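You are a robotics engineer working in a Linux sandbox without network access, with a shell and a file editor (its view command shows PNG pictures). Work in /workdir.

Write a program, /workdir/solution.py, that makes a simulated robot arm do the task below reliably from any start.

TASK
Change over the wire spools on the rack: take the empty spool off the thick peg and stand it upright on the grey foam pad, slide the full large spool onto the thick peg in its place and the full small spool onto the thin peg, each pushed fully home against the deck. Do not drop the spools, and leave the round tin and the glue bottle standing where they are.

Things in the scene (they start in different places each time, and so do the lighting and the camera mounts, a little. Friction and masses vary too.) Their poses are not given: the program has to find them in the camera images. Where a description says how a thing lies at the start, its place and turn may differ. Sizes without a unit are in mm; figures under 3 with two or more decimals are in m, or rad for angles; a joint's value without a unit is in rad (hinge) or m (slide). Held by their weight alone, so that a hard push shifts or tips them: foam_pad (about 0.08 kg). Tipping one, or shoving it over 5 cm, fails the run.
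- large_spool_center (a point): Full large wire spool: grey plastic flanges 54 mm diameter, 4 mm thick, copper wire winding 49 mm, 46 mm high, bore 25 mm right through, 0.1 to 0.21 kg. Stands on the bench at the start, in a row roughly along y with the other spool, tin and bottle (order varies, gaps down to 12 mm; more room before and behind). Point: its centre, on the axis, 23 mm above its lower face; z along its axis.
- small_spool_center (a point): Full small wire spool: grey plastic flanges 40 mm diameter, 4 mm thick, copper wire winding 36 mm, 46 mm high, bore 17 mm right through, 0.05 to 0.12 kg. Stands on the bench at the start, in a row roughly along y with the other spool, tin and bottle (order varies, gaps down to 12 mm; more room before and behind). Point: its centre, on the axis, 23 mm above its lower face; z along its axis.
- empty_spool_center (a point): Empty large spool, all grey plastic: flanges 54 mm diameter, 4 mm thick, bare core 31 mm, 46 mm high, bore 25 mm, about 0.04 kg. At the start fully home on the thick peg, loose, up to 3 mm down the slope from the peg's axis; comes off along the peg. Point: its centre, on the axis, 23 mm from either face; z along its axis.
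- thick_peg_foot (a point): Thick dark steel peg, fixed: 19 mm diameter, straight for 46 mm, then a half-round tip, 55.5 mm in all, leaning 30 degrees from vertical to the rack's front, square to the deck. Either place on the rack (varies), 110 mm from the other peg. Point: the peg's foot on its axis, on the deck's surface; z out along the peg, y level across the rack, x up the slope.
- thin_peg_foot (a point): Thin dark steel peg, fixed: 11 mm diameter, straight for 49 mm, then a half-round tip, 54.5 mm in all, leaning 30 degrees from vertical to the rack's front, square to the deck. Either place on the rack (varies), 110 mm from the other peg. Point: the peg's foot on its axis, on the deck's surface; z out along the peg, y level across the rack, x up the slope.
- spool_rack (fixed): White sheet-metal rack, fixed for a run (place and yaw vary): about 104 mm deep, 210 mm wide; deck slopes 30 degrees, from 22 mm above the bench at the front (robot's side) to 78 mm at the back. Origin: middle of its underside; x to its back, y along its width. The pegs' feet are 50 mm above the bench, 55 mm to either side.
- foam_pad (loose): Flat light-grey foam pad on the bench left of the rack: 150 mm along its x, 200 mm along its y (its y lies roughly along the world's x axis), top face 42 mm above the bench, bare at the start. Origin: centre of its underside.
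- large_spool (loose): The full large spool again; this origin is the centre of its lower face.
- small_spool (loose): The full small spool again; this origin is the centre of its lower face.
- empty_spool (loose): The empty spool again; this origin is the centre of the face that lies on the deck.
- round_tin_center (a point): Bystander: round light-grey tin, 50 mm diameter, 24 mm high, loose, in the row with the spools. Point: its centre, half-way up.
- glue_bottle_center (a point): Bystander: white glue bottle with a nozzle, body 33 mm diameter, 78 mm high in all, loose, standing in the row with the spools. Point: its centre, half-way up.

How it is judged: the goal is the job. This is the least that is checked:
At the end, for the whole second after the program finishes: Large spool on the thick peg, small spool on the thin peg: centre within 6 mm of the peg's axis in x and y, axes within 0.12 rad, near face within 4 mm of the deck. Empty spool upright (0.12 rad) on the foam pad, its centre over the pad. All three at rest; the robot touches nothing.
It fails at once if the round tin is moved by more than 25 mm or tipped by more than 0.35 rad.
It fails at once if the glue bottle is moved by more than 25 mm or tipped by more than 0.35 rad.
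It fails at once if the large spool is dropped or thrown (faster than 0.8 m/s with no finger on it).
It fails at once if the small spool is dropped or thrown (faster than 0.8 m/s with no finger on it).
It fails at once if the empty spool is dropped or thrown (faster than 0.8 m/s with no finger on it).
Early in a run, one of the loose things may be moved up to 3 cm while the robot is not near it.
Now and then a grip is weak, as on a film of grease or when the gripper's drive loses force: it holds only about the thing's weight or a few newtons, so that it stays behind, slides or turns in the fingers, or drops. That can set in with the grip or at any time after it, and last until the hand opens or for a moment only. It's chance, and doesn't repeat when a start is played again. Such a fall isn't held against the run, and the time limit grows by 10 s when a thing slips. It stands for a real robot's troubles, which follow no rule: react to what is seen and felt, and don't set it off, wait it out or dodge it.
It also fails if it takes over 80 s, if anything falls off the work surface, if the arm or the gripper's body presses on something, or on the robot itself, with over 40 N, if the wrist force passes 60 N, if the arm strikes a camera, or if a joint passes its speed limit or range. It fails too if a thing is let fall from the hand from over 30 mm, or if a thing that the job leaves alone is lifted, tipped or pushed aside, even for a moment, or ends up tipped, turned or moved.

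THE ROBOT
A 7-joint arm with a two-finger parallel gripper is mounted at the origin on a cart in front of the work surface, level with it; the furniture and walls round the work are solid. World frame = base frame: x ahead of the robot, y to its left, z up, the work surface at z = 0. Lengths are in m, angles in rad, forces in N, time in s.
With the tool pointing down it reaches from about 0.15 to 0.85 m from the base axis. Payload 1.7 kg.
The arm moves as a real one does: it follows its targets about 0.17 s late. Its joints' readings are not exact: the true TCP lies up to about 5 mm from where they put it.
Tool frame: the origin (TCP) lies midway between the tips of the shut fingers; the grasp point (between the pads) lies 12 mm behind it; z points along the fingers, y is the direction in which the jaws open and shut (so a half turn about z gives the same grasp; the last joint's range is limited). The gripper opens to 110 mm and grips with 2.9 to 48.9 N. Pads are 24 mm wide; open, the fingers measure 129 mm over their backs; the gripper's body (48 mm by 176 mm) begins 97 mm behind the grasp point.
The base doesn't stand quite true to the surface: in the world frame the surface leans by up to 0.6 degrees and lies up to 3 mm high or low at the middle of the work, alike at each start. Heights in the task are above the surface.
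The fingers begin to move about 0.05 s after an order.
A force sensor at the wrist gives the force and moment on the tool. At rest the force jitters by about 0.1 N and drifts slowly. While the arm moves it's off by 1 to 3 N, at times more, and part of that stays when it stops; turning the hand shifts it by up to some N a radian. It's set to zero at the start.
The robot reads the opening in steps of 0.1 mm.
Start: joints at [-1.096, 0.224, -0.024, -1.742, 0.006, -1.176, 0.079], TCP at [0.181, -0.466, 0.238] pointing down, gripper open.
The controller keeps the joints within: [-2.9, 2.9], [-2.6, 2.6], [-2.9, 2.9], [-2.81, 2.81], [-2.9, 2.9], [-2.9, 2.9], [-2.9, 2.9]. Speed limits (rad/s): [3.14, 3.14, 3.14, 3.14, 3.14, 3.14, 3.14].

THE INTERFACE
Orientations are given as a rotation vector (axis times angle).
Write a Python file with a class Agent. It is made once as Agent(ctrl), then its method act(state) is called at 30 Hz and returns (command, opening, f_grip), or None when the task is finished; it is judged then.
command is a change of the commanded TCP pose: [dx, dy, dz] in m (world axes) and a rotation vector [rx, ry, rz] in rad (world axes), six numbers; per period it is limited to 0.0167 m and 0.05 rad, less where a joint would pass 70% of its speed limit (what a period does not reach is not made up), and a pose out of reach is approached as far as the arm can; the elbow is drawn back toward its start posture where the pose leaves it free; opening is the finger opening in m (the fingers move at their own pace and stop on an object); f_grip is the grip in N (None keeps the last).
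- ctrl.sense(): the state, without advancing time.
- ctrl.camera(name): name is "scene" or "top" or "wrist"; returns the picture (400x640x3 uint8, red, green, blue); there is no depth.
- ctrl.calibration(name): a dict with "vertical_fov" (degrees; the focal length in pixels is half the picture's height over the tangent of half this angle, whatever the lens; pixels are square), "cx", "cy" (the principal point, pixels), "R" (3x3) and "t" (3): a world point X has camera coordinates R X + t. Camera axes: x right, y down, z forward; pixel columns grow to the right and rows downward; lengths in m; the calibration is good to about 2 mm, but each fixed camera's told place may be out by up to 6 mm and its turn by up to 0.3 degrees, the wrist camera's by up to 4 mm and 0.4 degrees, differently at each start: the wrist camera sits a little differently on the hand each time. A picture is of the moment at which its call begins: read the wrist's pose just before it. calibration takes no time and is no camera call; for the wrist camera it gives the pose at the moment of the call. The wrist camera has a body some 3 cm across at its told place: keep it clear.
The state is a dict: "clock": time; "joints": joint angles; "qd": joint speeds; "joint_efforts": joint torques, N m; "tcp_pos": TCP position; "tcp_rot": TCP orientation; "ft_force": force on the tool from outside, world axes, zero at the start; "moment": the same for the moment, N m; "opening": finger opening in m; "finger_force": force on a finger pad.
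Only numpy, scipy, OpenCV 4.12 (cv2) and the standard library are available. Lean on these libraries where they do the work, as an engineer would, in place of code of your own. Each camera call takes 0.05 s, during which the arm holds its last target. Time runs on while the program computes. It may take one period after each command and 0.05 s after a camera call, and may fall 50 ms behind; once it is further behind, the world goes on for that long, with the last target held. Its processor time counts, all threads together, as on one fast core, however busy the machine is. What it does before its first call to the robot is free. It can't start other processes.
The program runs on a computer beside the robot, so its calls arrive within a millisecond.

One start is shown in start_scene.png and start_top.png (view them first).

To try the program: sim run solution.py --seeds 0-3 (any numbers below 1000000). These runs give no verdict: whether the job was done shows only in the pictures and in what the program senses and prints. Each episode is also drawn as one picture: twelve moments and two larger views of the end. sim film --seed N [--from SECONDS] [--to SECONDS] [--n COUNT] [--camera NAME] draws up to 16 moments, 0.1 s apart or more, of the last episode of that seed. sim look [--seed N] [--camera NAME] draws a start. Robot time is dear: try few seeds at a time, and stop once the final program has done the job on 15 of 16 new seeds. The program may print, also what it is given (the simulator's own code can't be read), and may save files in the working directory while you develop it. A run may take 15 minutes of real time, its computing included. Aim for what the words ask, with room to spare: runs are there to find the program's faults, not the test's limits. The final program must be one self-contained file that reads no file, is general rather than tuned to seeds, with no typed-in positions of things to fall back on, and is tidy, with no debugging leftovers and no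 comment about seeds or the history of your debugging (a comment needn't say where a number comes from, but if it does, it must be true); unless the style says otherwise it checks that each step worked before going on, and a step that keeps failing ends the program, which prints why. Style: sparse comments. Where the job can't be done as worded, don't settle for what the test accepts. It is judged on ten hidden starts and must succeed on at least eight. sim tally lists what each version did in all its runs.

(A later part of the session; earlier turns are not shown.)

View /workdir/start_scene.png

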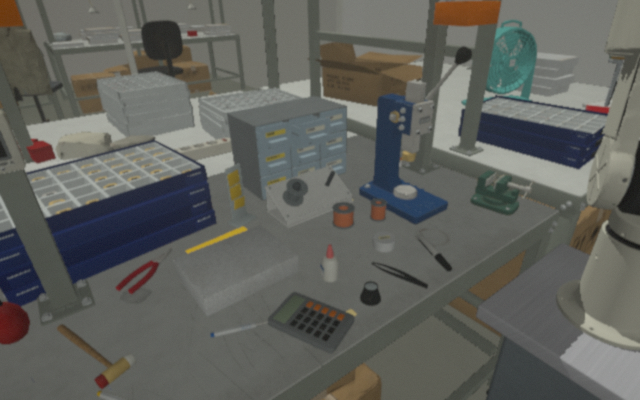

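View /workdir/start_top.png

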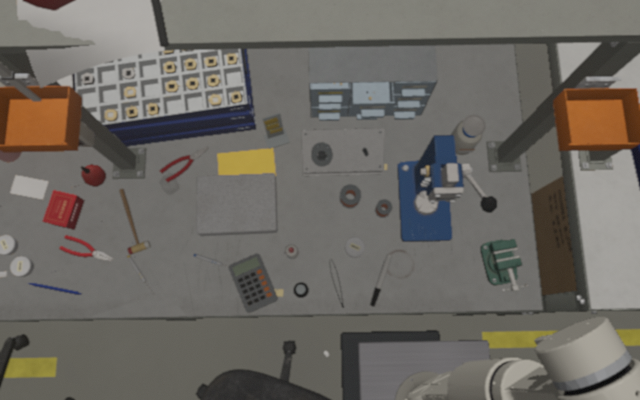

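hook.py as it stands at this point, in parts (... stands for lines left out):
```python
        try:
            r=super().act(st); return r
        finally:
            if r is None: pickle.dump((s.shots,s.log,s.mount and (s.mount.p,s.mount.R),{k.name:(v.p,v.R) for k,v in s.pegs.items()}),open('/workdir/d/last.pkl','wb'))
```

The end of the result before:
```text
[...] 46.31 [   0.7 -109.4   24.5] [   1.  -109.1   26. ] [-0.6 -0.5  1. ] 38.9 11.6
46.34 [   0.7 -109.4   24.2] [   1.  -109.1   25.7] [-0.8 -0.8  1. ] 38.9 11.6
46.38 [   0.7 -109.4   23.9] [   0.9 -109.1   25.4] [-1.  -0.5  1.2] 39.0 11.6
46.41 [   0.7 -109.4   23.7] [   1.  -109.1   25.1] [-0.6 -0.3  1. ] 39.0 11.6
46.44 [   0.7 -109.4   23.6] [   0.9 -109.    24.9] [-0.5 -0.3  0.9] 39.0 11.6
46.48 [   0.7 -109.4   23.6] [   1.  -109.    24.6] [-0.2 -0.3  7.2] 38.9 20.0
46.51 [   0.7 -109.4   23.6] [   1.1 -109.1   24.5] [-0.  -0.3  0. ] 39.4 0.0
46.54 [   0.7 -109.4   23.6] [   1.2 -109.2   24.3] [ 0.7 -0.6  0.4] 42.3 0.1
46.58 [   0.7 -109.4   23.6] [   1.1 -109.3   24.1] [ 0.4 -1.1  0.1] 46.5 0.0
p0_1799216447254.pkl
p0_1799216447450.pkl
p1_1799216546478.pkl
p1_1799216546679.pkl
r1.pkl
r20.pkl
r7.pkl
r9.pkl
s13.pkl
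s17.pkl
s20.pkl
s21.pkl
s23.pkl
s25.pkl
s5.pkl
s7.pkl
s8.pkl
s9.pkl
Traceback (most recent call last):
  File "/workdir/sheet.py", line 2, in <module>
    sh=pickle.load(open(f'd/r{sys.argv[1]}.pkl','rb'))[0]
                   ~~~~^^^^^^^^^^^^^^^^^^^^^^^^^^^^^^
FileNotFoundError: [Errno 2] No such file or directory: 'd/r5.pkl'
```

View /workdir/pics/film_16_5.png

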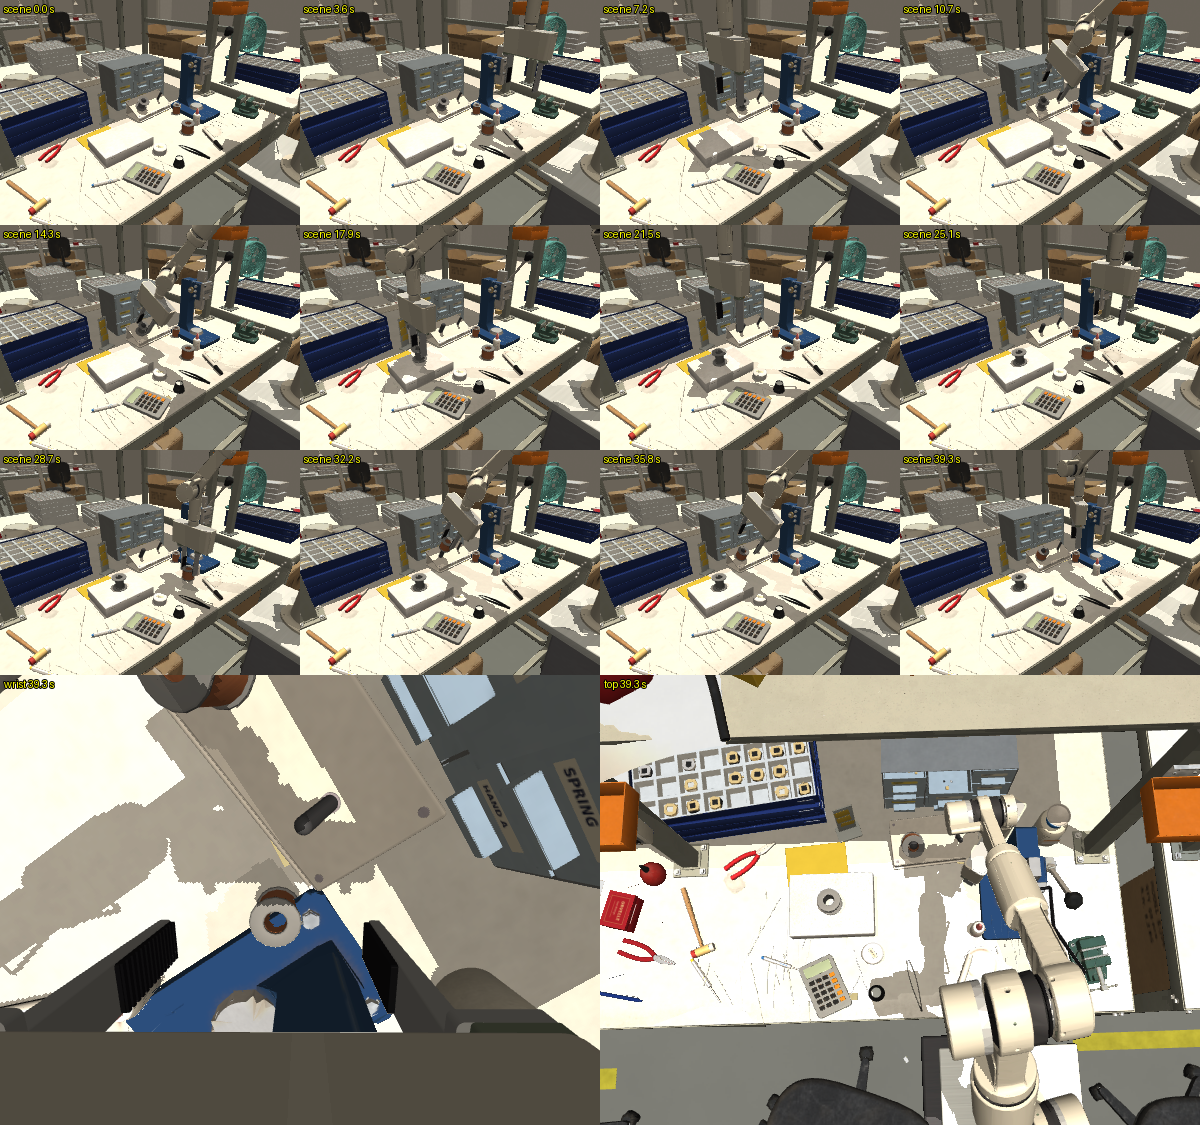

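```bash
cd /workdir; cat > pr.py <<'E'
from t1 import *
B=[((.392,.59),(-.073,.045),(0,.024)),((.54,.585),(-.04,.008),(.024,.262)),((.46,.585),(-.042,.008),(.15,.262)),((.49,.525),(.008,.022),(.215,.255)),((.47,.505),(-.03,-.005),(.09,.305))]
def wire(v,S,boxes,T=Pose()):
    im=cv2.resize(v.image[...,::-1],None,fx=S,fy=S,interpolation=cv2.INTER_CUBIC)
    for b in boxes:
        u=((v.pixels(T(box(*b)))+.5)*S).astype(int)
        for i in range(8):
            for k in (1,2,4):
                if not i&k: cv2.line(im,tuple(u[i].tolist()),tuple(u[i|k].tolist()),(0,255,0),1)
    return im
V,F,m,sh,shots=load(25)
a=wire(F[0],5,B)[500:1300,1900:2600];b=wire(F[1],5,B)[350:1150,1700:2400]
sh,log,mm,p=pickle.load(open('d/r9.pkl','rb'));t,im,k,tp,tR,op=sh[0]
v=View(im,k,Pose(*mm)@Pose(tp,tR).inv());c=wire(v,3,B)[400:1200,900:1600]
P=pickle.load(open(sorted(glob.glob('d/p1*'))[0],'rb'))[0] if (glob:=__import__('glob')) else 0
H=[((-.024,.024),(-.088,.088),(-.109,-.19)),((-.03,.03),(-.03,.03),(-.19,-.28))]
r=[]
for n,im,k,st in [p for p in P if p[0]=='scene'][1:4]:
    v=View(im,k,Pose(k['t'],k['R']));u=int(v.pixels(toolp(st)([0,0,-.15]))[0]*4);r.append(wire(v,4,H,toolp(st))[:800,u-350:u+350])
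cv2.imwrite('m.png',np.vstack([np.hstack([a,b,c]),np.hstack(r)]))
for s in (1,7,9,20):
    log=pickle.load(open(f'd/r{s}.pkl','rb'))[1];last=None;o=[]
    for st,_,_ in log:
        f=round(st['finger_force'])
        if f!=last:o.append((round(st['clock'],2),f))
        last=f
    print(s,o)
E
python3 pr.py
```

View /workdir/m.png

```text
1 [(0.0, 0), (14.28, 25), (19.38, 0), (28.67, 25), (35.1, 1), (35.13, 0), (40.93, 25), (47.27, 0)]
7 [(0.0, 0), (14.38, 20), (19.91, 0), (28.73, 20), (34.47, 1), (34.5, 0), (39.87, 20), (46.33, 1), (46.37, 0)]
9 [(0.0, 0), (14.38, 20), (19.38, 0), (28.09, 20), (34.69, 1), (34.73, 0), (40.69, 20), (46.86, 1), (46.89, 0)]
20 [(0.0, 0), (14.48, 20), (19.92, 0), (28.84, 1), (28.88, 20), (35.38, 1), (35.41, 0), (40.71, 20), (40.88, 15), (40.91, 12), (46.48, 20), (46.51, 0)]
```

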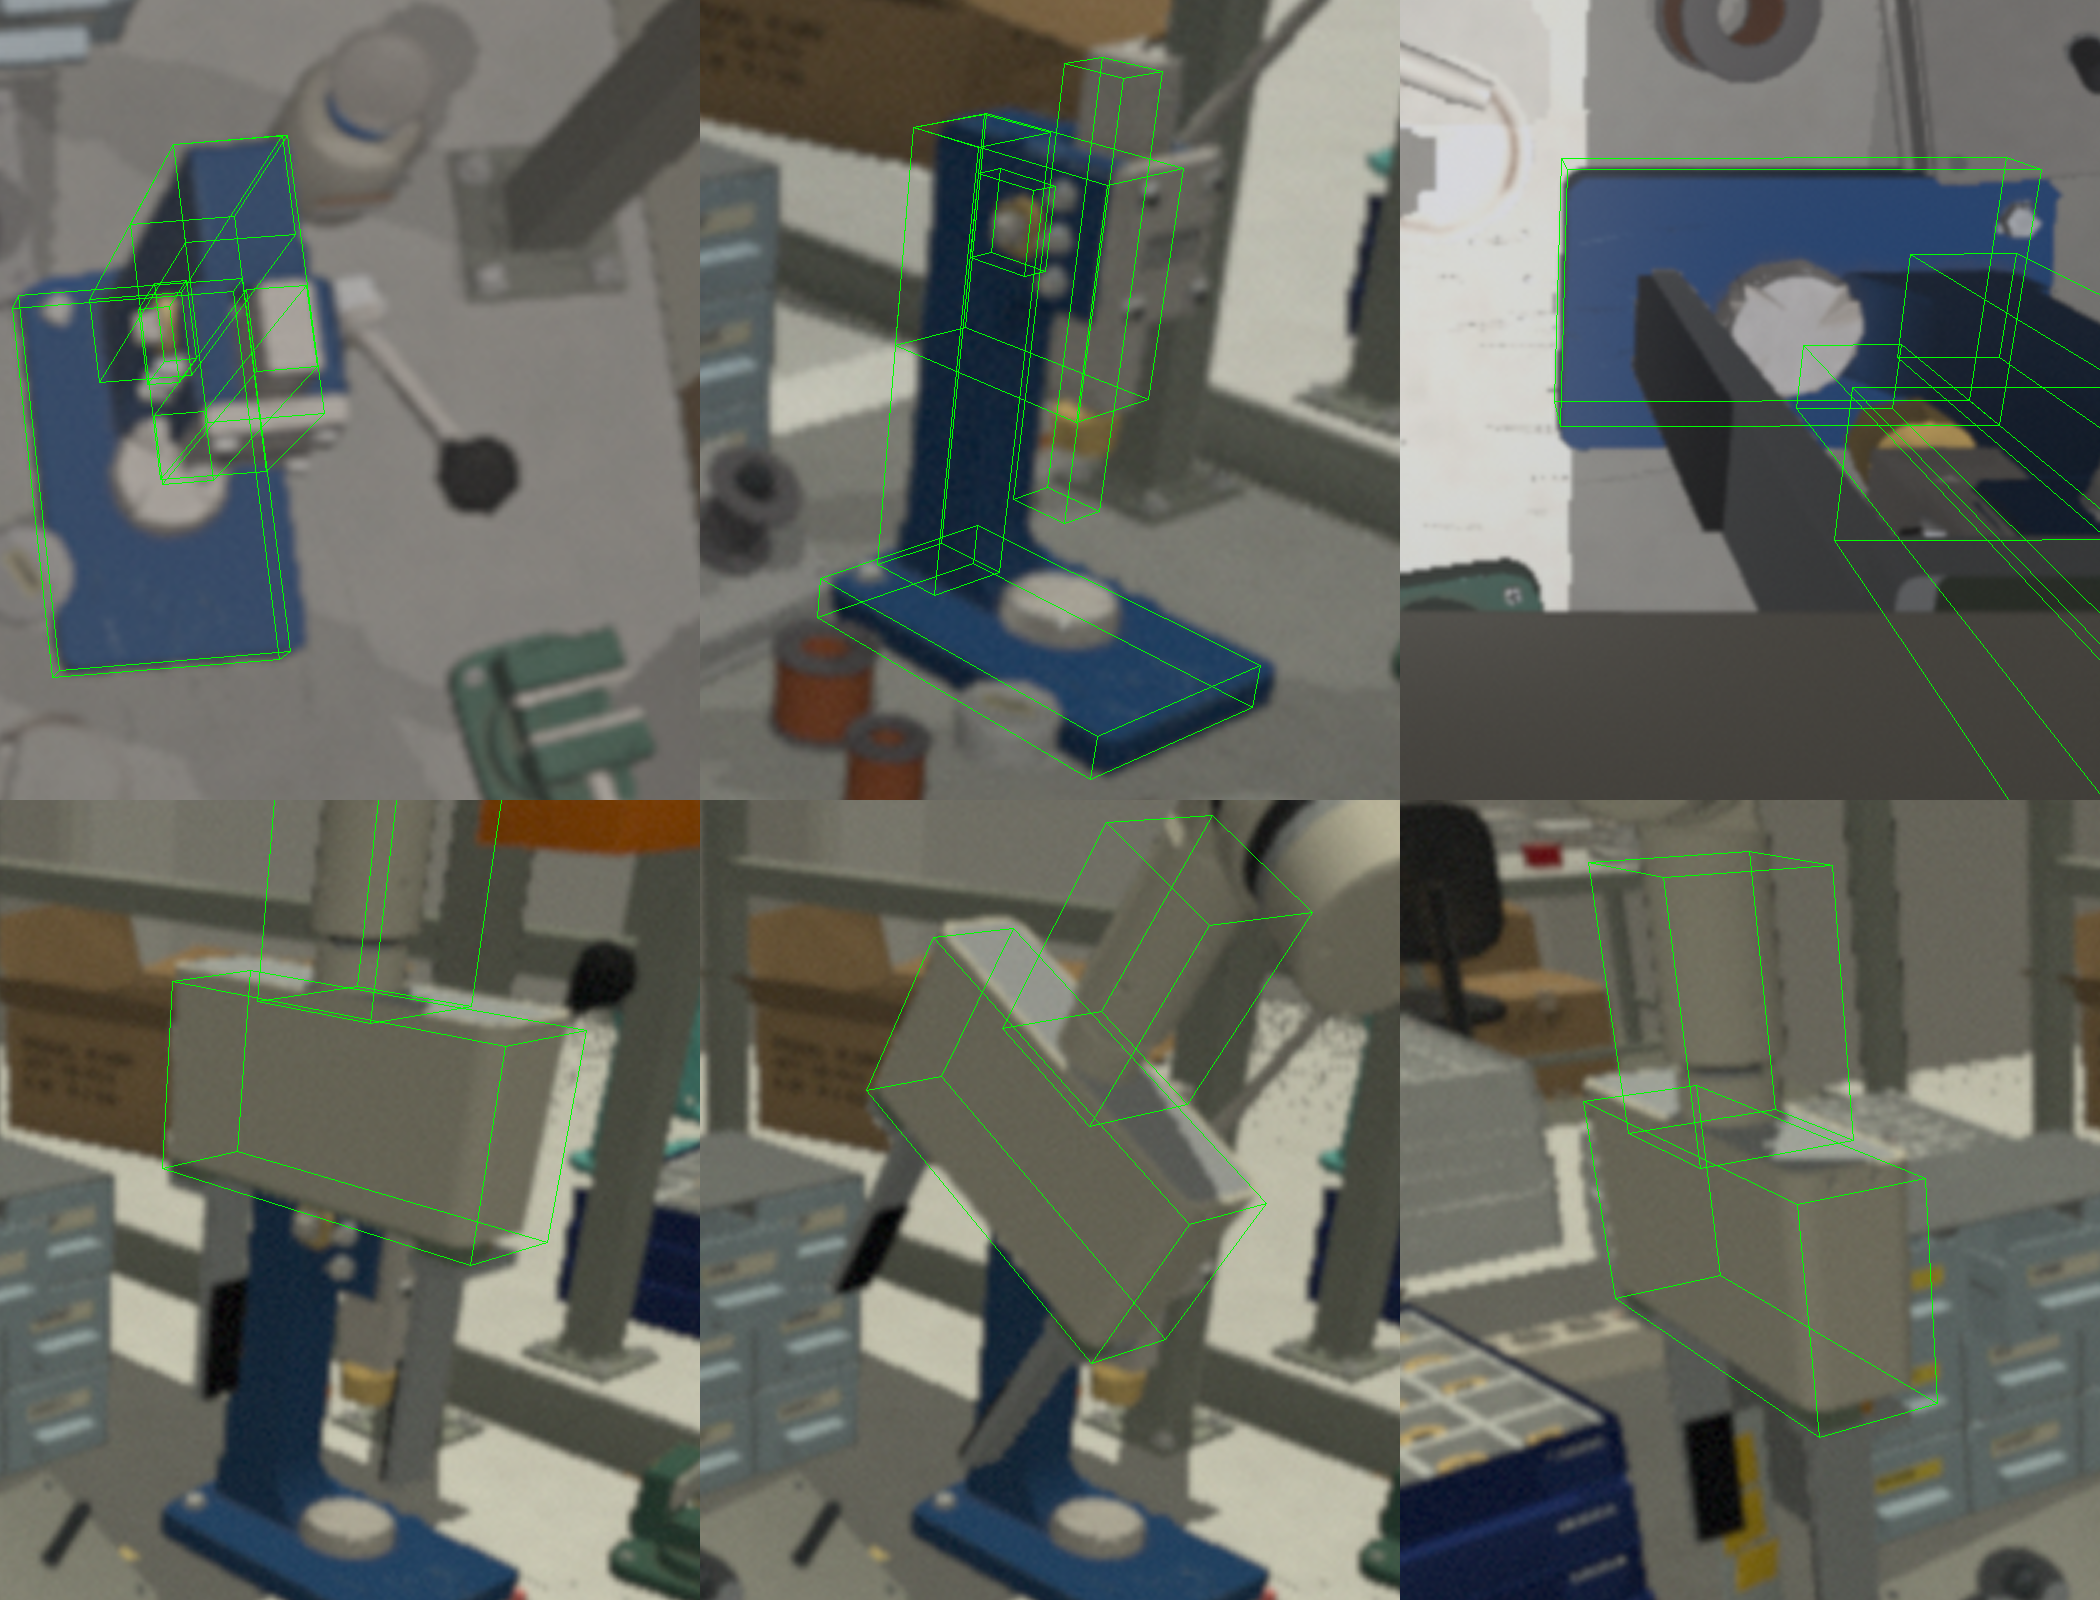

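```bash
cd /workdir; python3 - <<'E'
s=open('vis.py').read()
s=s.replace("spool.flange - 0.0005","spool.flange - 0.0006")
s=s.replace("TIN_RADIUS, TIN_HEIGHT = ","PRESS_BASE = np.array([0.200, 0.125, 0.024])  # the blue hand press that stands right of the work\nTIN_RADIUS, TIN_HEIGHT = ")
s=s.replace("def foam_outline(eye):","def block_outline(size, eye):").replace("]) * PAD_SIZE / 2","]) * size / 2")
s=s.replace('''def peg_outline''','''def lying_outline(spool, eye):
    """A spool seen from its side, so that either end may be the nearer one."""
    if eye[2] < HEIGHT / 2:
        return lying_outline(spool, eye * (1, 1, -1) + HEIGHT * Z) * (1, 1, -1, 1, 1, -1) + np.r_[HEIGHT * Z, 0, 0, 0]
    ends = spool_outline(spool, eye)
    if eye[2] - HEIGHT < 0.4 * np.hypot(*eye[:2]):
        ends = ends[(np.hypot(*ends[:, :2].T) > spool.core) & facing(ends, eye)]
    side = spool.core * unit(np.cross(Z, eye))
    root = circle(spool.core, FLANGE, 24)
    barrel = np.vstack([root[facing(root, eye)]]
                       + [segment(s + 2 * FLANGE * Z, s + (HEIGHT - 2 * FLANGE) * Z, 14) for s in (-side, side)])
    return np.vstack([ends, barrel[~hidden_by_disc(barrel, eye, spool.flange, HEIGHT - FLANGE)]])


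def peg_outline''')
s=s[:s.index("Thing = namedtuple")]
s+='''Thing = namedtuple("Thing", "outline radius height red_height")
THINGS = {LARGE: Thing(partial(spool_outline, LARGE), LARGE.flange, HEIGHT, 0.032),
          SMALL: Thing(partial(spool_outline, SMALL), SMALL.flange, HEIGHT, 0.032),
          EMPTY: Thing(partial(spool_outline, EMPTY), EMPTY.flange, HEIGHT, None),
          "bottle": Thing(bottle_outline, BOTTLE_RADIUS, BOTTLE_HEIGHT, 0.066),
          "tin": Thing(tin_outline, TIN_RADIUS, TIN_HEIGHT, None)}
Sighting = namedtuple("Sighting", "merit pose")
SURE = 0.45


def is_lying(pose):
    return pose.R[2, 2] < 0.5


def middle(pose):
    return pose(HEIGHT / 2 * Z)


def lying_pose(centre, heading):
    """A spool on its side, its y axis up."""
    return Pose(centre, rot(heading * Z) @ rot(np.pi / 2 * X)).along(-HEIGHT / 2)


def sightings(views, key, poses, half, count=4, height_doubt=0.003):
    """The likeliest places of a thing round the given poses, best first."""
    thing, lying = THINGS[key], is_lying(poses[0])
    outline = partial(lying_outline, key) if lying else thing.outline
    places = []
    for pose in poses:
        score, grid = search(views, outline, pose, half, 0.003 if lying else 0.002)
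        red = redness(views, grid + (thing.red_height or TIN_HEIGHT) * pose.R[:, 2])
        score *= 0.6 + 0.4 * (red if thing.red_height else 1 - red)
        places += [(value, Pose(p, pose.R)) for value, p in peaks(score, grid, count)]
    found = []
    for value, pose in sorted(places, key=lambda place: -place[0])[:count]:
        pose, share = fit(views, outline, pose, [0.004, 0.004, height_doubt, 0, 0, 0.15 * lying])
        found.append(Sighting((value + share) / 2, pose))
    return sorted(found, key=lambda s: -s.merit)


def assign(options):
    """Picks a sighting for each thing so that no two overlap."""
    def merit(choice):
        spots = [(middle(s.pose)[:2], THINGS[key].radius) for key, s in zip(options, choice)]
        clashes = sum(np.hypot(*(a - b)) < ra + rb - 0.008 for (a, ra), (b, rb) in combinations(spots, 2))
        return sum(s.merit for s in choice) - clashes
    return dict(zip(options, max(product(*options.values()), key=merit)))


def deck_turn(yaw):
    return rot(yaw * Z) @ rot(-SLOPE * Y)


def find_rack(views, centre, half):
    """The thick peg's frame, the side of the thin peg and the share of the outline seen."""
    found = []
    spool = Pose(centre + PEG_FOOT * Z, deck_turn(0))
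    for _, p in peaks(*search(views, THINGS[EMPTY].outline, spool, half), 2):
        turned = [Pose(p, deck_turn(yaw)) for yaw in np.arange(-0.52, 0.53, 0.04)]
        found += [(*best_pose(views, partial(rack_outline, side), turned, 0.01), side) for side in (-1, 1)]
    _, pose, side = max(found, key=lambda f: f[0])
    pose, share = fit(views, partial(rack_outline, side), pose, [0.005, 0.005, 0.004, 0, 0, 0.05])
    return pose, side, share


def find_block(views, size, centre, half, yaws):
    outline = partial(block_outline, size)
    _, pose = best_pose(views, outline, [Pose(centre, rot(yaw * Z)) for yaw in yaws], half, 0.003)
    return fit(views, outline, pose, [0.005, 0.005, 0.003, 0, 0, 0.03])


# ---------------------------------------------------------------- clearance
# An obstacle is (pose, half sizes): three for a box, two (radius, half height) for a cylinder.

def block(pose, x, y, z):
    corners = box(x, y, z)
    return pose @ Pose(corners.mean(axis=0)), np.ptp(corners, axis=0) / 2


def cylinder(pose, radius, height):
    return pose.along(height / 2), np.array([radius, height / 2])


def gaps(points, obstacle):
    pose, half = obstacle
    local = np.abs(pose.inv()(points))
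    if len(half) == 2:
        local = np.stack([np.hypot(local[..., 0], local[..., 1]), local[..., 2]], axis=-1)
    excess = local - half
    return np.linalg.norm(np.maximum(excess, 0), axis=-1) + np.minimum(excess.max(axis=-1), 0)


def hand_spheres(opening):
    """Centres and radii, in the tool frame, of points and spheres that cover the hand and wrist."""
    across = opening / 2 + np.array([0, 0.010])
    fingers = box((-0.012, 0, 0.012), np.r_[-across, across], (0, -0.012, -0.025, -0.045))
    body = box((-0.024, 0.024), np.linspace(-0.088, 0.088, 7), (-0.109, -0.15, -0.195))
    balls = np.array([(0, 0, -0.22, 0.025), (0, 0, -0.26, 0.03), (0, 0, -0.327, 0.055), (0.072, 0.019, -0.179, 0.022)])
    centres = np.vstack([fingers, body, balls[:, :3]])
    return centres, np.r_[np.zeros(len(centres) - len(balls)), balls[:, 3]]
'''
s=s.replace('''    def on_plane(self, pixels, z):
        rays = np.column_stack([(pixels - self.centre) / self.focal, np.ones(len(pixels))]) @ self.camera.R
        return self.eye + rays * (z - self.eye[2]) / rays[:, 2:]

''','')
s=s.replace('''            middle = part.mean(axis=(0, 1))''','''            mean = part.mean(axis=(0, 1))''').replace("Pose(middle, pose.R), part.reshape(-1, 3) - middle)","Pose(mean, pose.R), part.reshape(-1, 3) - mean)")
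open('vis.py','w').write(s)

s=open('ctl.py').read()
a=s.index("DT = 1");b=s.index("class Trouble")
s=s[:a]+'''DT = 1 / 30
GRIP, FIRM_GRIP = 20.0, 45.0
CREEP = 0.008          # speed at which things are touched
BITE = 0.014           # from the fingertips back to the middle of the gripped flange
JAW_ROOM = 0.007       # on each side of a flange
HOVER = 0.065          # from a grasp back to where the hand looks at it
LIFT = 0.010           # the trial lift after which a grip is checked
CARRY = 0.100          # height of a carried spool's underside
TRAVEL = 0.130         # height of the empty hand's fingertips
ROOM = 0.008           # clearance wanted round the hand
TRIES = 4
FLIP = np.array([[0.0, 1, 0], [1, 0, 0], [0, 0, -1]])  # hand down, jaws along x, camera on the left
TOP_FLANGE = Pose((HEIGHT - FLANGE / 2) * Z)

# Where the hand goes to see the bench, and the areas searched (centre, half sizes).
WAY_IN = Pose((0.25, -0.12, 0.23), rot(-1.3 * Z) @ FLIP)
LOOKOUTS = [(0.33, 0.05, 0.20), (0.44, 0.18, 0.20), (0.45, 0.37, 0.20)]
ROW_AREA = np.array([0.43, 0.20, 0.0]), (0.16, 0.22)
RACK_AREA = np.array([0.58, 0.20, 0.0]), (0.12, 0.20)
FOAM_AREA = np.array([0.48, 0.47, 0.0]), (0.11, 0.14)
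PRESS_AREA = np.array([0.48, -0.03, 0.0]), (0.10, 0.07)
FALL_AREA = np.array([0.45, 0.29, 0.0]), (0.20, 0.30)


'''+s[b:]
s=s.replace("        self.held = None\n        self.mount","        self.force = GRIP\n        self.held = None\n        self.mount")
s=s.replace('''        if self.held and self.state["opening"] < 2 * self.held.flange - 0.010:
            raise Trouble(f"the {self.held.name} slipped out of the fingers")
''','''        if self.held and self.state["opening"] < 2 * self.held.flange - 0.010:
            spool, self.held = self.held, None
            raise Trouble(f"the {spool.name} slipped out of the fingers")
        if self.held and self.state["finger_force"] < 0.8 * GRIP:
            self.force = FIRM_GRIP
''').replace("self.opening, GRIP","self.opening, self.force")
s=s.replace('''            miss = np.linalg.norm(self.tool.p - goal.p)
            if miss < within and np.linalg.norm(rotvec(self.tool.R @ goal.R.T)) < 0.015:''','''            miss, turn = self.tool.apart(goal)
            if miss < within and turn < 0.015:''').replace("if miss > 0.003:","if miss > 0.003 or turn > 0.03:")
s=s[:s.index("def box_gap")]
s+='''def raised(pose, z):
    return pose.shifted(max(z - pose.p[2], 0) * Z)


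def grasp(lean=0.0, bite=BITE):
    """The hand on a spool's top flange, in the spool's frame, leaning towards the camera's side."""
    return TOP_FLANGE @ Pose(R=rot(-lean * X)) @ Pose(-bite * Z, FLIP)


def jaws_round(spool):
    return 2 * (spool.flange + JAW_ROOM)


class Agent(Robot):
    def __init__(self, ctrl):
        super().__init__(ctrl)
        self.thick = self.thin = self.foam = self.press = None
        self.on_peg = {EMPTY}
        self.loose = {}      # thing -> pose, for whatever rests on the bench or the pad
        self.hold = None     # the held spool's pose in the tool frame
        self.job = self.run()

    def act(self, state):
        self.state = state
        try:
            return next(self.job, None)
        except Trouble as trouble:
            self.report(f"Giving up: {trouble}.")
            return None

    def report(self, text):
        print(f"{self.state['clock']:5.1f} s  {text}")

    def peg(self, spool):
        return self.thin if spool is SMALL else self.thick

    def pad_spot(self, spool):
        """The empty spool's place on the pad, or the place beside it where a full one may be regripped."""
        left = self.foam.R[:, 1] * np.sign(self.foam.R[1, 1] + self.foam.R[0, 1])
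        return Pose(self.foam(PAD_SIZE[2] * Z) + (0.015 if spool is EMPTY else -0.06) * left)

    # ---- looking

    def survey(self, way_in):
        """Pictures of the work area from the lookouts, listed right to left."""
        self.opening = FULL_OPEN
        order = 1 if way_in.p[1] < LOOKOUTS[1][1] else -1
        shots, via = [], [way_in]
        for p in LOOKOUTS[::order]:
            yield from self.move(*via, Pose(p, FLIP), speed=0.4, blend=0.18)
            shots.append(self.shoot())
            via = []
        return shots[::order]

    def find_fixtures(self):
        shots = yield from self.survey(WAY_IN)
        self.calibrate(shots)
        views = [self.view(shot) for shot in shots]
        yaws = np.arange(-0.2, 0.21, 0.04)
        self.foam, share = find_block(views[1:], PAD_SIZE, *FOAM_AREA, np.r_[yaws, yaws + np.pi / 2])
        self.report(f"DBG foam {self.foam.p} {share:.2f}")
        if share < 0.3:
            raise Trouble("the foam pad was not found")
        image = shots[0][0].astype(np.float32)
        blue = np.clip(3 * (image[..., 2] - image[..., 0]) / (image[..., 2] + 10) - 0.5, 0, 1)
        self.press, share = find_block([self.view((cv2.merge([200 * blue] * 3), *shots[0][1:]))], PRESS_BASE, *PRESS_AREA, [0])
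        self.report(f"DBG press {self.press.p} {self.press.yaw:.3f} {share:.2f}")
        thick, side, share = find_rack(views[:2], *RACK_AREA)
        if share < 0.35:
            raise Trouble("the rack with the empty spool was not found")
        # Measured again with the hand tilted as for loading, so that the arm's own errors cancel.
        views = []
        for pose in (thick @ Pose((min(side, 0) * PEG_GAP + 0.04) * Y) @ grasp().along(-0.10),
                     thick @ grasp().along(-HOVER)):
            yield from self.move(pose)
            views.append(self.view())
        self.thick, share = fit(views, partial(rack_outline, side), thick, [0.004, 0.004, 0.004, 0, 0, 0.03])
        self.thin = self.thick @ Pose(side * PEG_GAP * Y)
        self.report(f"DBG rack {self.thick.p} {self.thick.yaw:.3f} {side} {share:.2f}")
        if share < SURE:
            raise Trouble("the rack does not look right from close by")

    def find_loose(self, lost=None):
        """Surveys what stands in the row; a lost spool is also sought on its peg, on the pad and on its side."""
        shots = yield from self.survey(raised(self.target, 0.17))
        views = [self.view(shot) for shot in shots]
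        foam, share = find_block(views[1:], PAD_SIZE, self.foam.p, 0.036, self.foam.yaw + np.arange(-2, 3) * 0.04)
        if share > SURE:
            self.foam = foam
        if lost and self.seen_on_peg(views[:2], lost):
            self.on_peg.add(lost)
        options = {key: sightings(views, key, [Pose(ROW_AREA[0])], ROW_AREA[1])
                   for key in (LARGE, SMALL, "bottle", "tin") if key not in self.on_peg}
        if lost and lost not in self.on_peg:
            options[lost] = []
            for centre, half in (FALL_AREA, (self.foam(PAD_SIZE[2] * Z), 0.1)):
                lying = [lying_pose(centre + lost.flange * Z, a) for a in np.arange(12) * np.pi / 12]
                for poses in ([Pose(centre)], lying):
                    options[lost] += sightings(views, lost, poses, half, 3)
        for key, seen in assign(options).items():
            self.report(f"DBG {getattr(key, 'name', key)} {seen.pose.p} {is_lying(seen.pose)} {[round(float(o.merit),2) for o in options[key]]}")
            self.loose[key] = seen.pose
            if key == lost and seen.merit < 0.4:
                raise Trouble(f"the {lost.name} is not to be seen anywhere it could be picked up")

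    def find_again(self, view, spool, half):
        """Looks for a spool near its last pose; returns whether it was seen."""
        last = self.loose[spool]
        seen = sightings([view], spool, [last], half, 2, height_doubt=0.0004)[0]
        self.report(f"DBG again {spool.name} {1000*(seen.pose.p-last.p)} {seen.merit:.2f}")
        if seen.merit > SURE:
            self.loose[spool] = seen.pose
        return seen.merit > SURE

    def seen_on_peg(self, views, spool):
        """Whether the spool sits on its peg against the deck."""
        peg = self.peg(spool)
        pose, share = fit(views, THINGS[spool].outline, peg @ Pose(-0.0015 * X), [0.003, 0.003, 0.004, 0, 0, 0])
        x, y, z = peg.inv()(pose.p)
        self.report(f"DBG on peg {1000*np.array([x,y,z])} {share:.2f}")
        return share > 0.5 and np.hypot(x, y) < 0.0055 and -0.006 < z < 0.003

    def look_in_hand(self):
        """Updates the hold; returns how far the spool has slid and swung between the pads."""
        view = self.view()
        view.camera = self.mount
        outline, last = THINGS[self.held].outline, self.hold
        pose, share = fit([view], outline, last, [0.003, 0.001, 0.002, 0, 0.03, 0])
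        if share < 0.62:
            shifts = box(np.arange(-0.012, 0.0121, 0.001), (0,), np.arange(-0.008, BITE + 0.003, 0.002))
            guesses = []
            for swing, roll in product(np.arange(-0.9, 0.91, 0.1), (-0.15, 0, 0.15)):
                guess = last @ TOP_FLANGE @ Pose(R=rot(swing * X + roll * Y)) @ TOP_FLANGE.inv()
                score = match(view, outline, guess, shifts)[:, 0]
                guesses.append((score.max(), guess.shifted(shifts[score.argmax()])))
            guesses.sort(key=lambda g: -g[0])
            fits = [fit([view], outline, guess, [0.003, 0.002, 0.003, 0.05, 0.05, 0]) for _, guess in guesses[:3]]
            pose, share = max([(pose, share + 0.05)] + fits, key=lambda f: f[1])
        self.report(f"DBG in hand {1000*(pose.p-last.p)} {rotvec(pose.R@last.R.T)} {share:.2f} opening {self.state['opening']:.4f} {self.state['finger_force']:.1f}")
        if share < SURE:
            return np.inf, np.inf
        self.hold = pose
        return (pose @ TOP_FLANGE).apart(last @ TOP_FLANGE)

    # ---- planning

    def obstacles(self, spool):
        deck = Pose((self.thick.p + self.thin.p) / 2, self.thick.R)
        found = [block(deck, (-0.060, 0.058), (-0.105, 0.105), (-0.03, 0)),
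                 block(deck, (-0.061, -0.054), (-0.105, 0.105), (-0.02, 0.004)),
                 (self.foam.along(PAD_SIZE[2] / 2), PAD_SIZE / 2),
                 (self.press.along(PRESS_BASE[2] / 2), PRESS_BASE / 2),
                 block(self.press, (0.02, 0.105), (-0.03, 0.032), (0, 0.27)),        # column
                 block(self.press, (-0.04, 0.06), (-0.03, 0.047), (0.11, 0.275)),    # head
                 block(self.press, (-0.12, 0.02), (-0.075, -0.025), (0.25, 0.39)),   # lever
                 block(self.press, (-0.03, 0.02), (-0.02, 0.025), (0.25, 0.31))]     # ram
        for other, peg in ((LARGE, THICK), (SMALL, THIN)):
            loaded = other in self.on_peg
            if other is not spool or self.held is None:
                found.append(cylinder(self.peg(other), other.flange + 0.003 if loaded else peg.radius, peg.length))
        return found + [cylinder(pose, THINGS[key].radius, THINGS[key].height)
                        for key, pose in self.loose.items() if key != spool]

    def clearances(self, spool, hands):
        """For each hand pose and obstacle, the least gap there, on the way in and on the way up."""
        centres, radii = hand_spheres(jaws_round(spool))
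        points = np.array([[way(centres) for way in (hand, hand.along(-0.03), hand.along(-HOVER), hand.shifted(0.07 * Z))]
                           for hand in hands])
        return np.column_stack([(gaps(points, obstacle) - radii).min(axis=(1, 2)) for obstacle in self.obstacles(spool)])

    def plan_grasp(self, spool):
        """The roomiest grasp of a loose spool: its cost, the hand's pose and the hold that it gives."""
        at = self.loose[spool]
        if is_lying(at):
            heading = np.arctan2(at.R[0, 2], -at.R[1, 2])
            yaws = [(heading + turn + 3) % (2 * np.pi) - 3 for turn in (0, np.pi)]
            choices = [(lying_pose(middle(at), yaw), grasp(lean, 0.010), 0.001 * abs(yaw + 0.6) + 0.002 * lean)
                       for yaw in yaws if yaw < 1.2 for lean in (0.8, 1.0)]
        else:
            choices = [(Pose(at.p, rot(yaw * Z)), grasp(lean), 0.001 * abs(yaw) + 0.003 * lean)
                       for yaw in np.arange(-1.8, 1.21, 0.15) for lean in (0, 0.15, 0.3, 0.45)]
        room = self.clearances(spool, [frame @ hand for frame, hand, _ in choices])
        cost = np.sum(np.maximum(ROOM - room, 0) ** 2, axis=1) / ROOM + [choice[2] for choice in choices]
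        frame, hand, _ = choices[cost.argmin()]
        self.report(f"DBG plan {spool.name} yaw {(frame@hand).R[:,0]} z {(frame@hand).R[:,2]} {1000*room[cost.argmin()].min():.1f} #{room[cost.argmin()].argmin()}")
        return cost.min(), frame @ hand, hand.inv()

    # ---- handling

    def travel(self, goal):
        yield from self.move(raised(self.target, TRAVEL), raised(goal, TRAVEL), goal)

    def carry(self, pose):
        """Takes the held spool over everything to a pose."""
        goal = pose @ self.hold.inv()
        height = CARRY + HEIGHT - BITE
        yield from self.move(raised(self.target, height), raised(goal.shifted(0.012 * pose.R[:, 2]), height), goal)

    def take(self, spool, hand, hold, out):
        """Grips a spool, lifts it a little along out and checks the grip; returns the force reading before."""
        reach = BITE + 0.012
        self.opening, self.force = jaws_round(spool), FIRM_GRIP if is_lying(hand @ hold) else GRIP
        yield from self.move(hand.along(-reach), speed=0.15, blend=0.12, within=0.001)
        zero = yield from self.wait(0.1)
        blocked = yield from self.slide(hand.R[:, 2], reach, 5, zero, top=0.05)
        if blocked:
            if self.tool.apart(hand)[0] > 0.006:
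                raise Trouble(f"the fingers hit something beside the {spool.name}")
            yield from self.glide(self.target.along(-0.001), blend=0.07)
        yield from self.wait(0.1)
        yield from self.jaws(0.0)
        if abs(self.state["opening"] - 2 * spool.flange) > 0.0035:
            raise Trouble(f"the fingers missed the {spool.name}")
        self.held, self.hold = spool, Pose(R=hold.R).shifted(self.tool.inv()((hand @ hold).p) * (1, 0, 1))
        self.on_peg.discard(spool)
        yield from self.slide(out, LIFT, 12, zero)
        yield from self.wait(0.13)
        slid, swung = self.look_in_hand()
        if (slid > 0.005 or swung > 0.15 or self.state["finger_force"] < 0.8 * GRIP) and not is_lying(hand @ hold):
            yield from self.slide(-out, LIFT, 5, zero, top=0.025)
            self.held = None
            raise Trouble(f"the grip on the {spool.name} is not firm")
        return zero

    def let_go(self, spool):
        self.held, self.force = None, GRIP
        yield from self.jaws(jaws_round(spool))
        hover = self.target.along(-HOVER)
        yield from self.glide(hover.along(0.025), speed=0.15, blend=0.12)
        self.opening = FULL_OPEN
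        yield from self.move(hover, speed=0.2, blend=0.1)

    def draw_off(self, spool):
        peg = self.peg(spool)
        hand = peg @ Pose(-0.0005 * X) @ grasp()
        if self.tool.apart(hand.along(-HOVER))[0] > 0.02:
            yield from self.travel(hand.along(-HOVER))
        zero = yield from self.take(spool, hand, grasp().inv(), peg.R[:, 2])
        if (yield from self.slide(peg.R[:, 2], THICK.length + 0.008 - LIFT, 12, zero)):
            yield from self.slide(-peg.R[:, 2], THICK.length, 8, zero, top=0.015)
            self.held = None
            raise Trouble(f"the {spool.name} sticks on its peg")

    def pick_up(self, spool):
        _, hand, hold = self.plan_grasp(spool)
        if max(self.tool.apart(hand.along(-HOVER))) > 0.02:
            yield from self.travel(hand.along(-HOVER))
        if not self.find_again(self.view(), spool, 0.035):
            raise Trouble(f"the {spool.name} is not where it was")
        planned = hand
        _, hand, hold = self.plan_grasp(spool)
        shift, turn = hand.apart(planned)
        if shift > 0.005 or turn > 0.05:
            yield from self.move(hand.along(-HOVER), blend=0.12)
        yield from self.take(spool, hand, hold, Z)

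    def set_on_pad(self, spool):
        spot = self.pad_spot(spool)
        yield from self.carry(spot.along(0.022))
        self.loose[spool] = spot
        slid, swung = self.look_in_hand()
        if slid > 0.004 or swung > 0.05:
            yield from self.move(spot.along(0.022) @ self.hold.inv(), speed=0.1, blend=0.12)
        zero = yield from self.wait(0.1)
        height = (self.tool @ self.hold).p[2] - spot.p[2]
        yield from self.slide(-Z, height + 0.012, 2.5, zero, slow_from=height - 0.005 if slid < np.inf else 0)
        self.report(f"DBG down {1000*((self.tool@self.hold).p-spot.p)}")
        yield from self.let_go(spool)
        if not self.find_again(self.view(), spool, 0.012):
            raise Trouble(f"the {spool.name} is not standing on the pad")

    def push_on(self, spool):
        """Slides the held spool down its peg until it presses on the deck."""
        peg, mouth, entry = self.peg(spool), THICK.length + 0.005, 0.016
        yield from self.carry(peg.along(mouth + 0.010))
        slid, _ = self.look_in_hand()
        if slid == np.inf or self.clearances(spool, [peg @ self.hold.inv()]).min() < 0.002:
            raise Trouble(f"the {spool.name} has turned in the fingers")
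        yield from self.move(peg.along(mouth) @ self.hold.inv(), within=0.0008, speed=0.1, blend=0.1)
        zero = yield from self.wait(0.1)
        down = -peg.R[:, 2]
        if not (yield from self.slide(down, entry, 8, zero, top=0.035)):
            yield from self.slide(down, mouth - entry + 0.007, 6, zero, slow_from=mouth - entry - 0.004)
        gap = peg.inv()((self.tool @ self.hold).p)[2]
        self.report(f"DBG home {1000*peg.inv()((self.tool@self.hold).p)}")
        if gap > 0.02:
            yield from self.slide(-down, mouth - gap, 15, zero)
            raise Trouble(f"the {spool.name} jams on its peg")
        self.loose.pop(spool)
        yield from self.let_go(spool)
        if not self.seen_on_peg([self.view()], spool):
            raise Trouble(f"the {spool.name} is not home on its peg")
        self.on_peg.add(spool)

    # ---- the job

    def recover(self, spool):
        """Frees the hand and finds out where the spool is."""
        if self.held:
            try:
                yield from self.set_on_pad(spool)
                return
            except Trouble as trouble:
                if self.held:
                    raise
                self.report(f"Recovering: {trouble}.")
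        yield from self.let_go(spool)
        yield from self.wait(0.3)
        view = self.view()
        self.on_peg.discard(spool)
        if self.seen_on_peg([view], spool):
            self.on_peg.add(spool)
        elif spool not in self.loose or not self.find_again(view, spool, 0.02):
            self.loose.pop(spool, None)
            yield from self.find_loose(spool)
        if spool in self.on_peg:
            self.loose.pop(spool, None)

    def in_place(self, spool):
        if spool is not EMPTY:
            return spool in self.on_peg
        if spool not in self.loose or is_lying(self.loose[spool]):
            return False
        offset = self.foam.inv()(self.loose[spool].p)
        return np.all(np.abs(offset[:2]) < PAD_SIZE[:2] / 2 - spool.flange) and offset[2] > PAD_SIZE[2] / 2

    def transfer(self, spool):
        for _ in range(TRIES):
            try:
                yield from self.draw_off(spool) if spool in self.on_peg else self.pick_up(spool)
                yield from self.set_on_pad(spool) if spool is EMPTY else self.push_on(spool)
            except Trouble as trouble:
                self.report(f"Recovering: {trouble}.")
                yield from self.recover(spool)
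            if self.in_place(spool):
                self.report(f"The {spool.name} is in place.")
                return
        raise Trouble(f"the {spool.name} could not be moved in {TRIES} tries")

    def run(self):
        yield from self.find_fixtures()
        yield from self.transfer(EMPTY)
        yield from self.find_loose()
        for spool in sorted((LARGE, SMALL), key=lambda s: self.plan_grasp(s)[0]):
            yield from self.transfer(spool)
'''
open('ctl.py','w').write(s)
s=open('vis.py').read()
s=s.replace('''    @property
    def yaw(self):''','''    def apart(self, other):
        """Distance and angle to another pose."""
        return np.linalg.norm(self.p - other.p), np.linalg.norm(rotvec(self.R @ other.R.T))

    @property
    def yaw(self):''')
open('vis.py','w').write(s)
s=open('hook.py').read()
s=s.replace("{k.name:(v.p,v.R) for k,v in s.pegs.items()}","s.thick and {'large spool':(s.thick.p,s.thick.R),'small spool':(s.thin.p,s.thin.R)}").replace("if r is None: pickle","if r is None: pickle")
open('hook.py','w').write(s)
E
bash go.sh 5 21 13 24
```

```text
seed 5: ran (49.85 s, 1.4 s of it while the program computed)
  peaks (forces smoothed over 0.04 s; joint_speed as a share of its limit): {'wrist_N': 12.99, 'joint_speed': 0.42}
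  printed:
      7.1 s  DBG foam [ 0.488  0.396 -0.003] 0.73
      7.1 s  DBG press [ 0.492 -0.02   0.001] -0.003 0.37
     11.9 s  DBG rack [0.631 0.2   0.047] 0.088 -1 0.73
     15.2 s  DBG in hand [-0.321 -0.073 -0.485] [ 0.    -0.013  0.   ] 0.89 opening 0.0524 20.0
     18.7 s  DBG in hand [ 0.238  0.099 -0.314] [0.    0.004 0.   ] 0.87 opening 0.0524 20.0
     19.8 s  DBG down [0.24  0.137 1.166]
     21.2 s  DBG again empty spool [ 0.094 -0.346  0.253] 0.69
     21.2 s  The empty spool is in place.
     24.6 s  DBG large spool [0.396 0.131 0.001] False [0.65, 0.3, 0.21, 0.2]
     24.6 s  DBG small spool [0.56 0.04 0.  ] False [0.54, 0.32, 0.3, 0.22]
     24.6 s  DBG bottle [0.418 0.053 0.001] False [0.58, 0.34, 0.32, 0.25]
     24.6 s  DBG tin [ 0.369  0.302 -0.001] False [0.6, 0.44, 0.37, 0.3]
     24.6 s  DBG plan large spool yaw [0. 1. 0.] z [ 0.  0. -1.] 50.3 #12
     24.6 s  DBG plan small spool yaw [ 0.148  0.978 -0.149] z [-0.022 -0.148 -0.989] 4.4 #3
     24.6 s  DBG plan large spool yaw [0. 1. 0.] z [ 0.  0. -1.] 50.3 #12
     26.5 s  DBG again large spool [ 0.297  0.366 -0.276] 0.64
     26.5 s  DBG plan large spool yaw [0. 1. 0.] z [ 0.  0. -1.] 50.7 #12
     29.1 s  DBG in hand [-0.088 -0.2    2.329] [0.    0.013 0.   ] 0.81 opening 0.0528 20.0
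     31.6 s  DBG in hand [-0.289 -0.005  0.38 ] [ 0.    -0.008  0.   ] 0.80 opening 0.0528 20.0
     35.0 s  DBG home [ 0.113  0.322 -0.674]
     36.4 s  DBG on peg [-1.993 -0.157 -0.86 ] 0.74
     36.4 s  The large spool is in place.
     36.4 s  DBG plan small spool yaw [ 0.148  0.978 -0.149] z [-0.022 -0.148 -0.989] 4.4 #3
     38.5 s  DBG again small spool [ 0.459  0.515 -0.206] 0.61
     38.5 s  DBG plan small spool yaw [ 0.148  0.978 -0.149] z [-0.022 -0.148 -0.989] 4.6 #3
     41.3 s  DBG in hand [ 0.083 -0.293  2.192] [0.    0.019 0.   ] 0.73 opening 0.0390 20.0
     43.6 s  DBG in hand [-0.684 -0.003  1.609] [ 0.    -0.014  0.   ] 0.78 opening 0.0390 20.0
     47.1 s  DBG home [ 0.216 -0.802 -1.255]
     48.5 s  DBG on peg [-2.381 -1.315 -2.569] 0.80
     48.5 s  The small spool is in place.
seed 5 drawn, picture: /workdir/pics/film_20_5.png
seed 21: ran (49.17 s, 1.52 s of it while the program computed)
  peaks (forces smoothed over 0.04 s; joint_speed as a share of its limit): {'wrist_N': 12.52, 'joint_speed': 0.43}
  printed:
      7.1 s  DBG foam [ 0.521  0.417 -0.003] 0.72
      7.1 s  DBG press [ 0.493 -0.025 -0.005] -0.003 0.36
     11.9 s  DBG rack [0.614 0.191 0.048] 0.036 -1 0.71
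     15.1 s  DBG in hand [-0.74   0.007  0.622] [ 0.    -0.018  0.   ] 0.93 opening 0.0524 20.0
     18.7 s  DBG in hand [-0.001  0.013  0.246] [0.    0.003 0.   ] 0.93 opening 0.0524 20.0
     19.9 s  DBG down [ 0.18  -0.055  0.337]
     21.3 s  DBG again empty spool [ 0.259 -0.276 -0.244] 0.65
     21.3 s  The empty spool is in place.
     24.7 s  DBG large spool [0.454 0.049 0.001] False [0.67, 0.27, 0.27, 0.24]
     24.7 s  DBG small spool [0.406 0.264 0.001] False [0.71, 0.35, 0.32, 0.27]
     24.7 s  DBG bottle [0.453 0.121 0.002] False [0.63, 0.41, 0.24, 0.22]
     24.7 s  DBG tin [ 0.472  0.238 -0.001] False [0.55, 0.36, 0.34, 0.32]
     24.7 s  DBG plan large spool yaw [ 0.     0.989 -0.149] z [-0.    -0.149 -0.989] 12.9 #5
     24.7 s  DBG plan small spool yaw [0. 1. 0.] z [ 0.  0. -1.] 11.0 #13
     24.7 s  DBG plan small spool yaw [0. 1. 0.] z [ 0.  0. -1.] 11.0 #13
     27.1 s  DBG again small spool [-0.183 -0.404 -0.206] 0.65
     27.1 s  DBG plan small spool yaw [0. 1. 0.] z [ 0.  0. -1.] 10.8 #13
     29.8 s  DBG in hand [-0.457 -0.193  3.536] [0.    0.007 0.   ] 0.80 opening 0.0396 20.0
     32.3 s  DBG in hand [-0.154 -0.011  0.082] [ 0.    -0.004  0.   ] 0.87 opening 0.0396 20.0
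     35.8 s  DBG home [ 0.252  0.329 -1.595]
     37.1 s  DBG on peg [-3.101  0.435 -1.026] 0.93
     37.1 s  The small spool is in place.
     37.1 s  DBG plan large spool yaw [ 0.     0.989 -0.149] z [-0.    -0.149 -0.989] 12.9 #5
     39.1 s  DBG again large spool [-0.014  0.272 -0.355] 0.59
     39.1 s  DBG plan large spool yaw [ 0.     0.989 -0.149] z [-0.    -0.149 -0.989] 13.2 #5
     41.8 s  DBG in hand [ 0.17  -0.192  1.951] [0.    0.029 0.   ] 0.72 opening 0.0540 20.0
     43.5 s  DBG in hand [0.309 0.077 1.891] [ 0.    -0.023  0.   ] 0.78 opening 0.0525 20.0
     46.4 s  DBG home [ 0.439 -0.643 -1.041]
     47.8 s  DBG on peg [-0.919 -0.695 -1.811] 0.90
     47.8 s  The large spool is in place.
seed 21 drawn, picture: /workdir/pics/film_21_21.png
seed 13: ran (50.63 s, 1.38 s of it while the program computed)
  peaks (forces smoothed over 0.04 s; joint_speed as a share of its limit): {'wrist_N': 16.01, 'joint_speed': 0.44}
  printed:
      7.1 s  DBG foam [ 0.496  0.475 -0.002] 0.64
      7.1 s  DBG press [ 0.492 -0.019  0.003] 0.000 0.48
     11.5 s  DBG rack [0.581 0.17  0.047] 0.065 1 0.66
     14.8 s  DBG in hand [-0.391 -0.176  0.211] [0.    0.001 0.   ] 0.76 opening 0.0524 20.0
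     18.6 s  DBG in hand [-0.028  0.086  0.027] [0. 0. 0.] 0.76 opening 0.0524 20.0
     20.0 s  DBG down [ 0.212 -0.126 -1.45 ]
     21.4 s  DBG again empty spool [ 0.444  0.402 -0.184] 0.59
     21.4 s  The empty spool is in place.
     25.0 s  DBG large spool [0.463 0.213 0.   ] False [0.67, 0.25, 0.19, 0.16]
     25.0 s  DBG small spool [0.521 0.058 0.   ] False [0.68, 0.25, 0.25, 0.24]
     25.0 s  DBG bottle [0.461 0.292 0.006] False [0.46, 0.29, 0.25, 0.23]
     25.0 s  DBG tin [ 0.367  0.284 -0.003] False [0.58, 0.34, 0.34, 0.29]
     25.0 s  DBG plan large spool yaw [0. 1. 0.] z [ 0.  0. -1.] 19.1 #1
     25.0 s  DBG plan small spool yaw [ 0.     0.955 -0.296] z [-0.    -0.296 -0.955] 7.1 #3
     25.0 s  DBG plan large spool yaw [0. 1. 0.] z [ 0.  0. -1.] 19.1 #1
     27.2 s  DBG again large spool [ 0.265 -0.051 -0.428] 0.60
     27.2 s  DBG plan large spool yaw [0. 1. 0.] z [ 0.  0. -1.] 18.7 #1
     29.8 s  DBG in hand [-0.741 -0.126  1.82 ] [ 0.    -0.005  0.   ] 0.96 opening 0.0538 20.0
     32.1 s  DBG in hand [-0.014 -0.104  0.111] [0. 0. 0.] 0.95 opening 0.0538 20.0
     35.5 s  DBG home [ 0.134  0.225 -0.552]
     36.9 s  DBG on peg [-1.544  0.367 -0.062] 0.86
     36.9 s  The large spool is in place.
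     36.9 s  DBG plan small spool yaw [ 0.     0.955 -0.296] z [-0.    -0.296 -0.955] 7.1 #3
     39.0 s  DBG again small spool [ 0.301  0.036 -0.1  ] 0.58
     39.0 s  DBG plan small spool yaw [ 0.     0.955 -0.296] z [-0.    -0.296 -0.955] 7.0 #3
     42.2 s  DBG in hand [-0.284 -0.176  1.031] [ 0.    -0.004  0.   ] 0.85 opening 0.0393 20.0
     44.1 s  DBG in hand [0.073 0.061 0.429] [0.    0.001 0.   ] 0.82 opening 0.0389 20.0
     47.8 s  DBG home [-0.388 -0.058  0.542]
     49.3 s  DBG on peg [-1.4   -0.678 -0.983] 0.71
     49.3 s  The small spool is in place.
seed 13 drawn, picture: /workdir/pics/film_22_13.png
seed 24: ran (51.11 s, 1.39 s of it while the program computed)
  peaks (forces smoothed over 0.04 s; joint_speed as a share of its limit): {'wrist_N': 13.25, 'joint_speed': 0.43}
  printed:
      7.1 s  DBG foam [ 0.488  0.384 -0.002] 0.80
      7.1 s  DBG press [ 0.492 -0.019  0.001] -0.001 0.41
     11.8 s  DBG rack [0.637 0.096 0.047] 0.138 1 0.74
     15.1 s  DBG in hand [ 0.2   -0.153 -0.402] [ 0.    -0.001  0.   ] 0.96 opening 0.0524 20.0
     18.9 s  DBG in hand [ 0.008  0.124 -0.007] [ 0.    -0.002  0.   ] 0.89 opening 0.0525 15.5
     21.1 s  DBG down [ 0.272 -0.277 -8.062]
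     22.6 s  DBG again empty spool [0.484 0.03  0.058] 0.69
     22.6 s  The empty spool is in place.
     25.7 s  DBG large spool [ 0.551  0.053 -0.   ] False [0.65, 0.31, 0.31, 0.26]
     25.7 s  DBG small spool [0.478 0.157 0.   ] False [0.72, 0.36, 0.33, 0.22]
     25.7 s  DBG bottle [0.382 0.309 0.003] False [0.65, 0.36, 0.34, 0.29]
     25.7 s  DBG tin [0.384 0.136 0.   ] False [0.61, 0.39, 0.33, 0.31]
     25.7 s  DBG plan large spool yaw [ 0.     0.989 -0.149] z [-0.    -0.149 -0.989] 5.7 #1
     25.7 s  DBG plan small spool yaw [0. 1. 0.] z [ 0.  0. -1.] 33.4 #13
     25.7 s  DBG plan small spool yaw [0. 1. 0.] z [ 0.  0. -1.] 33.4 #13
     27.9 s  DBG again small spool [ 0.536  0.186 -0.233] 0.72
     27.9 s  DBG plan small spool yaw [0. 1. 0.] z [ 0.  0. -1.] 33.9 #13
     30.5 s  DBG in hand [-0.357 -0.352  3.079] [0.    0.016 0.   ] 0.94 opening 0.0389 17.2
     32.7 s  DBG in hand [-0.111 -0.013  0.256] [ 0.    -0.002  0.   ] 0.91 opening 0.0389 17.2
     36.8 s  DBG home [ 0.174 -0.509 -5.55 ]
     38.2 s  DBG on peg [-2.319 -0.819 -0.797] 0.91
     38.2 s  The small spool is in place.
     38.2 s  DBG plan large spool yaw [ 0.     0.989 -0.149] z [-0.    -0.149 -0.989] 5.7 #1
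     40.2 s  DBG again large spool [ 0.386 -0.153 -0.199] 0.69
     40.2 s  DBG plan large spool yaw [ 0.     0.989 -0.149] z [-0.    -0.149 -0.989] 5.8 #1
     42.8 s  DBG in hand [ 0.257 -0.285  0.807] [0.    0.009 0.   ] 0.88 opening 0.0536 20.0
     45.0 s  DBG in hand [-0.23   0.004  0.278] [0. 0. 0.] 0.86 opening 0.0536 20.0
     48.4 s  DBG home [0.089 0.236 0.013]
     49.8 s  DBG on peg [-0.877  0.038  0.061] 0.93
     49.8 s  The large spool is in place.
seed 24 drawn, picture: /workdir/pics/film_23_24.png
```

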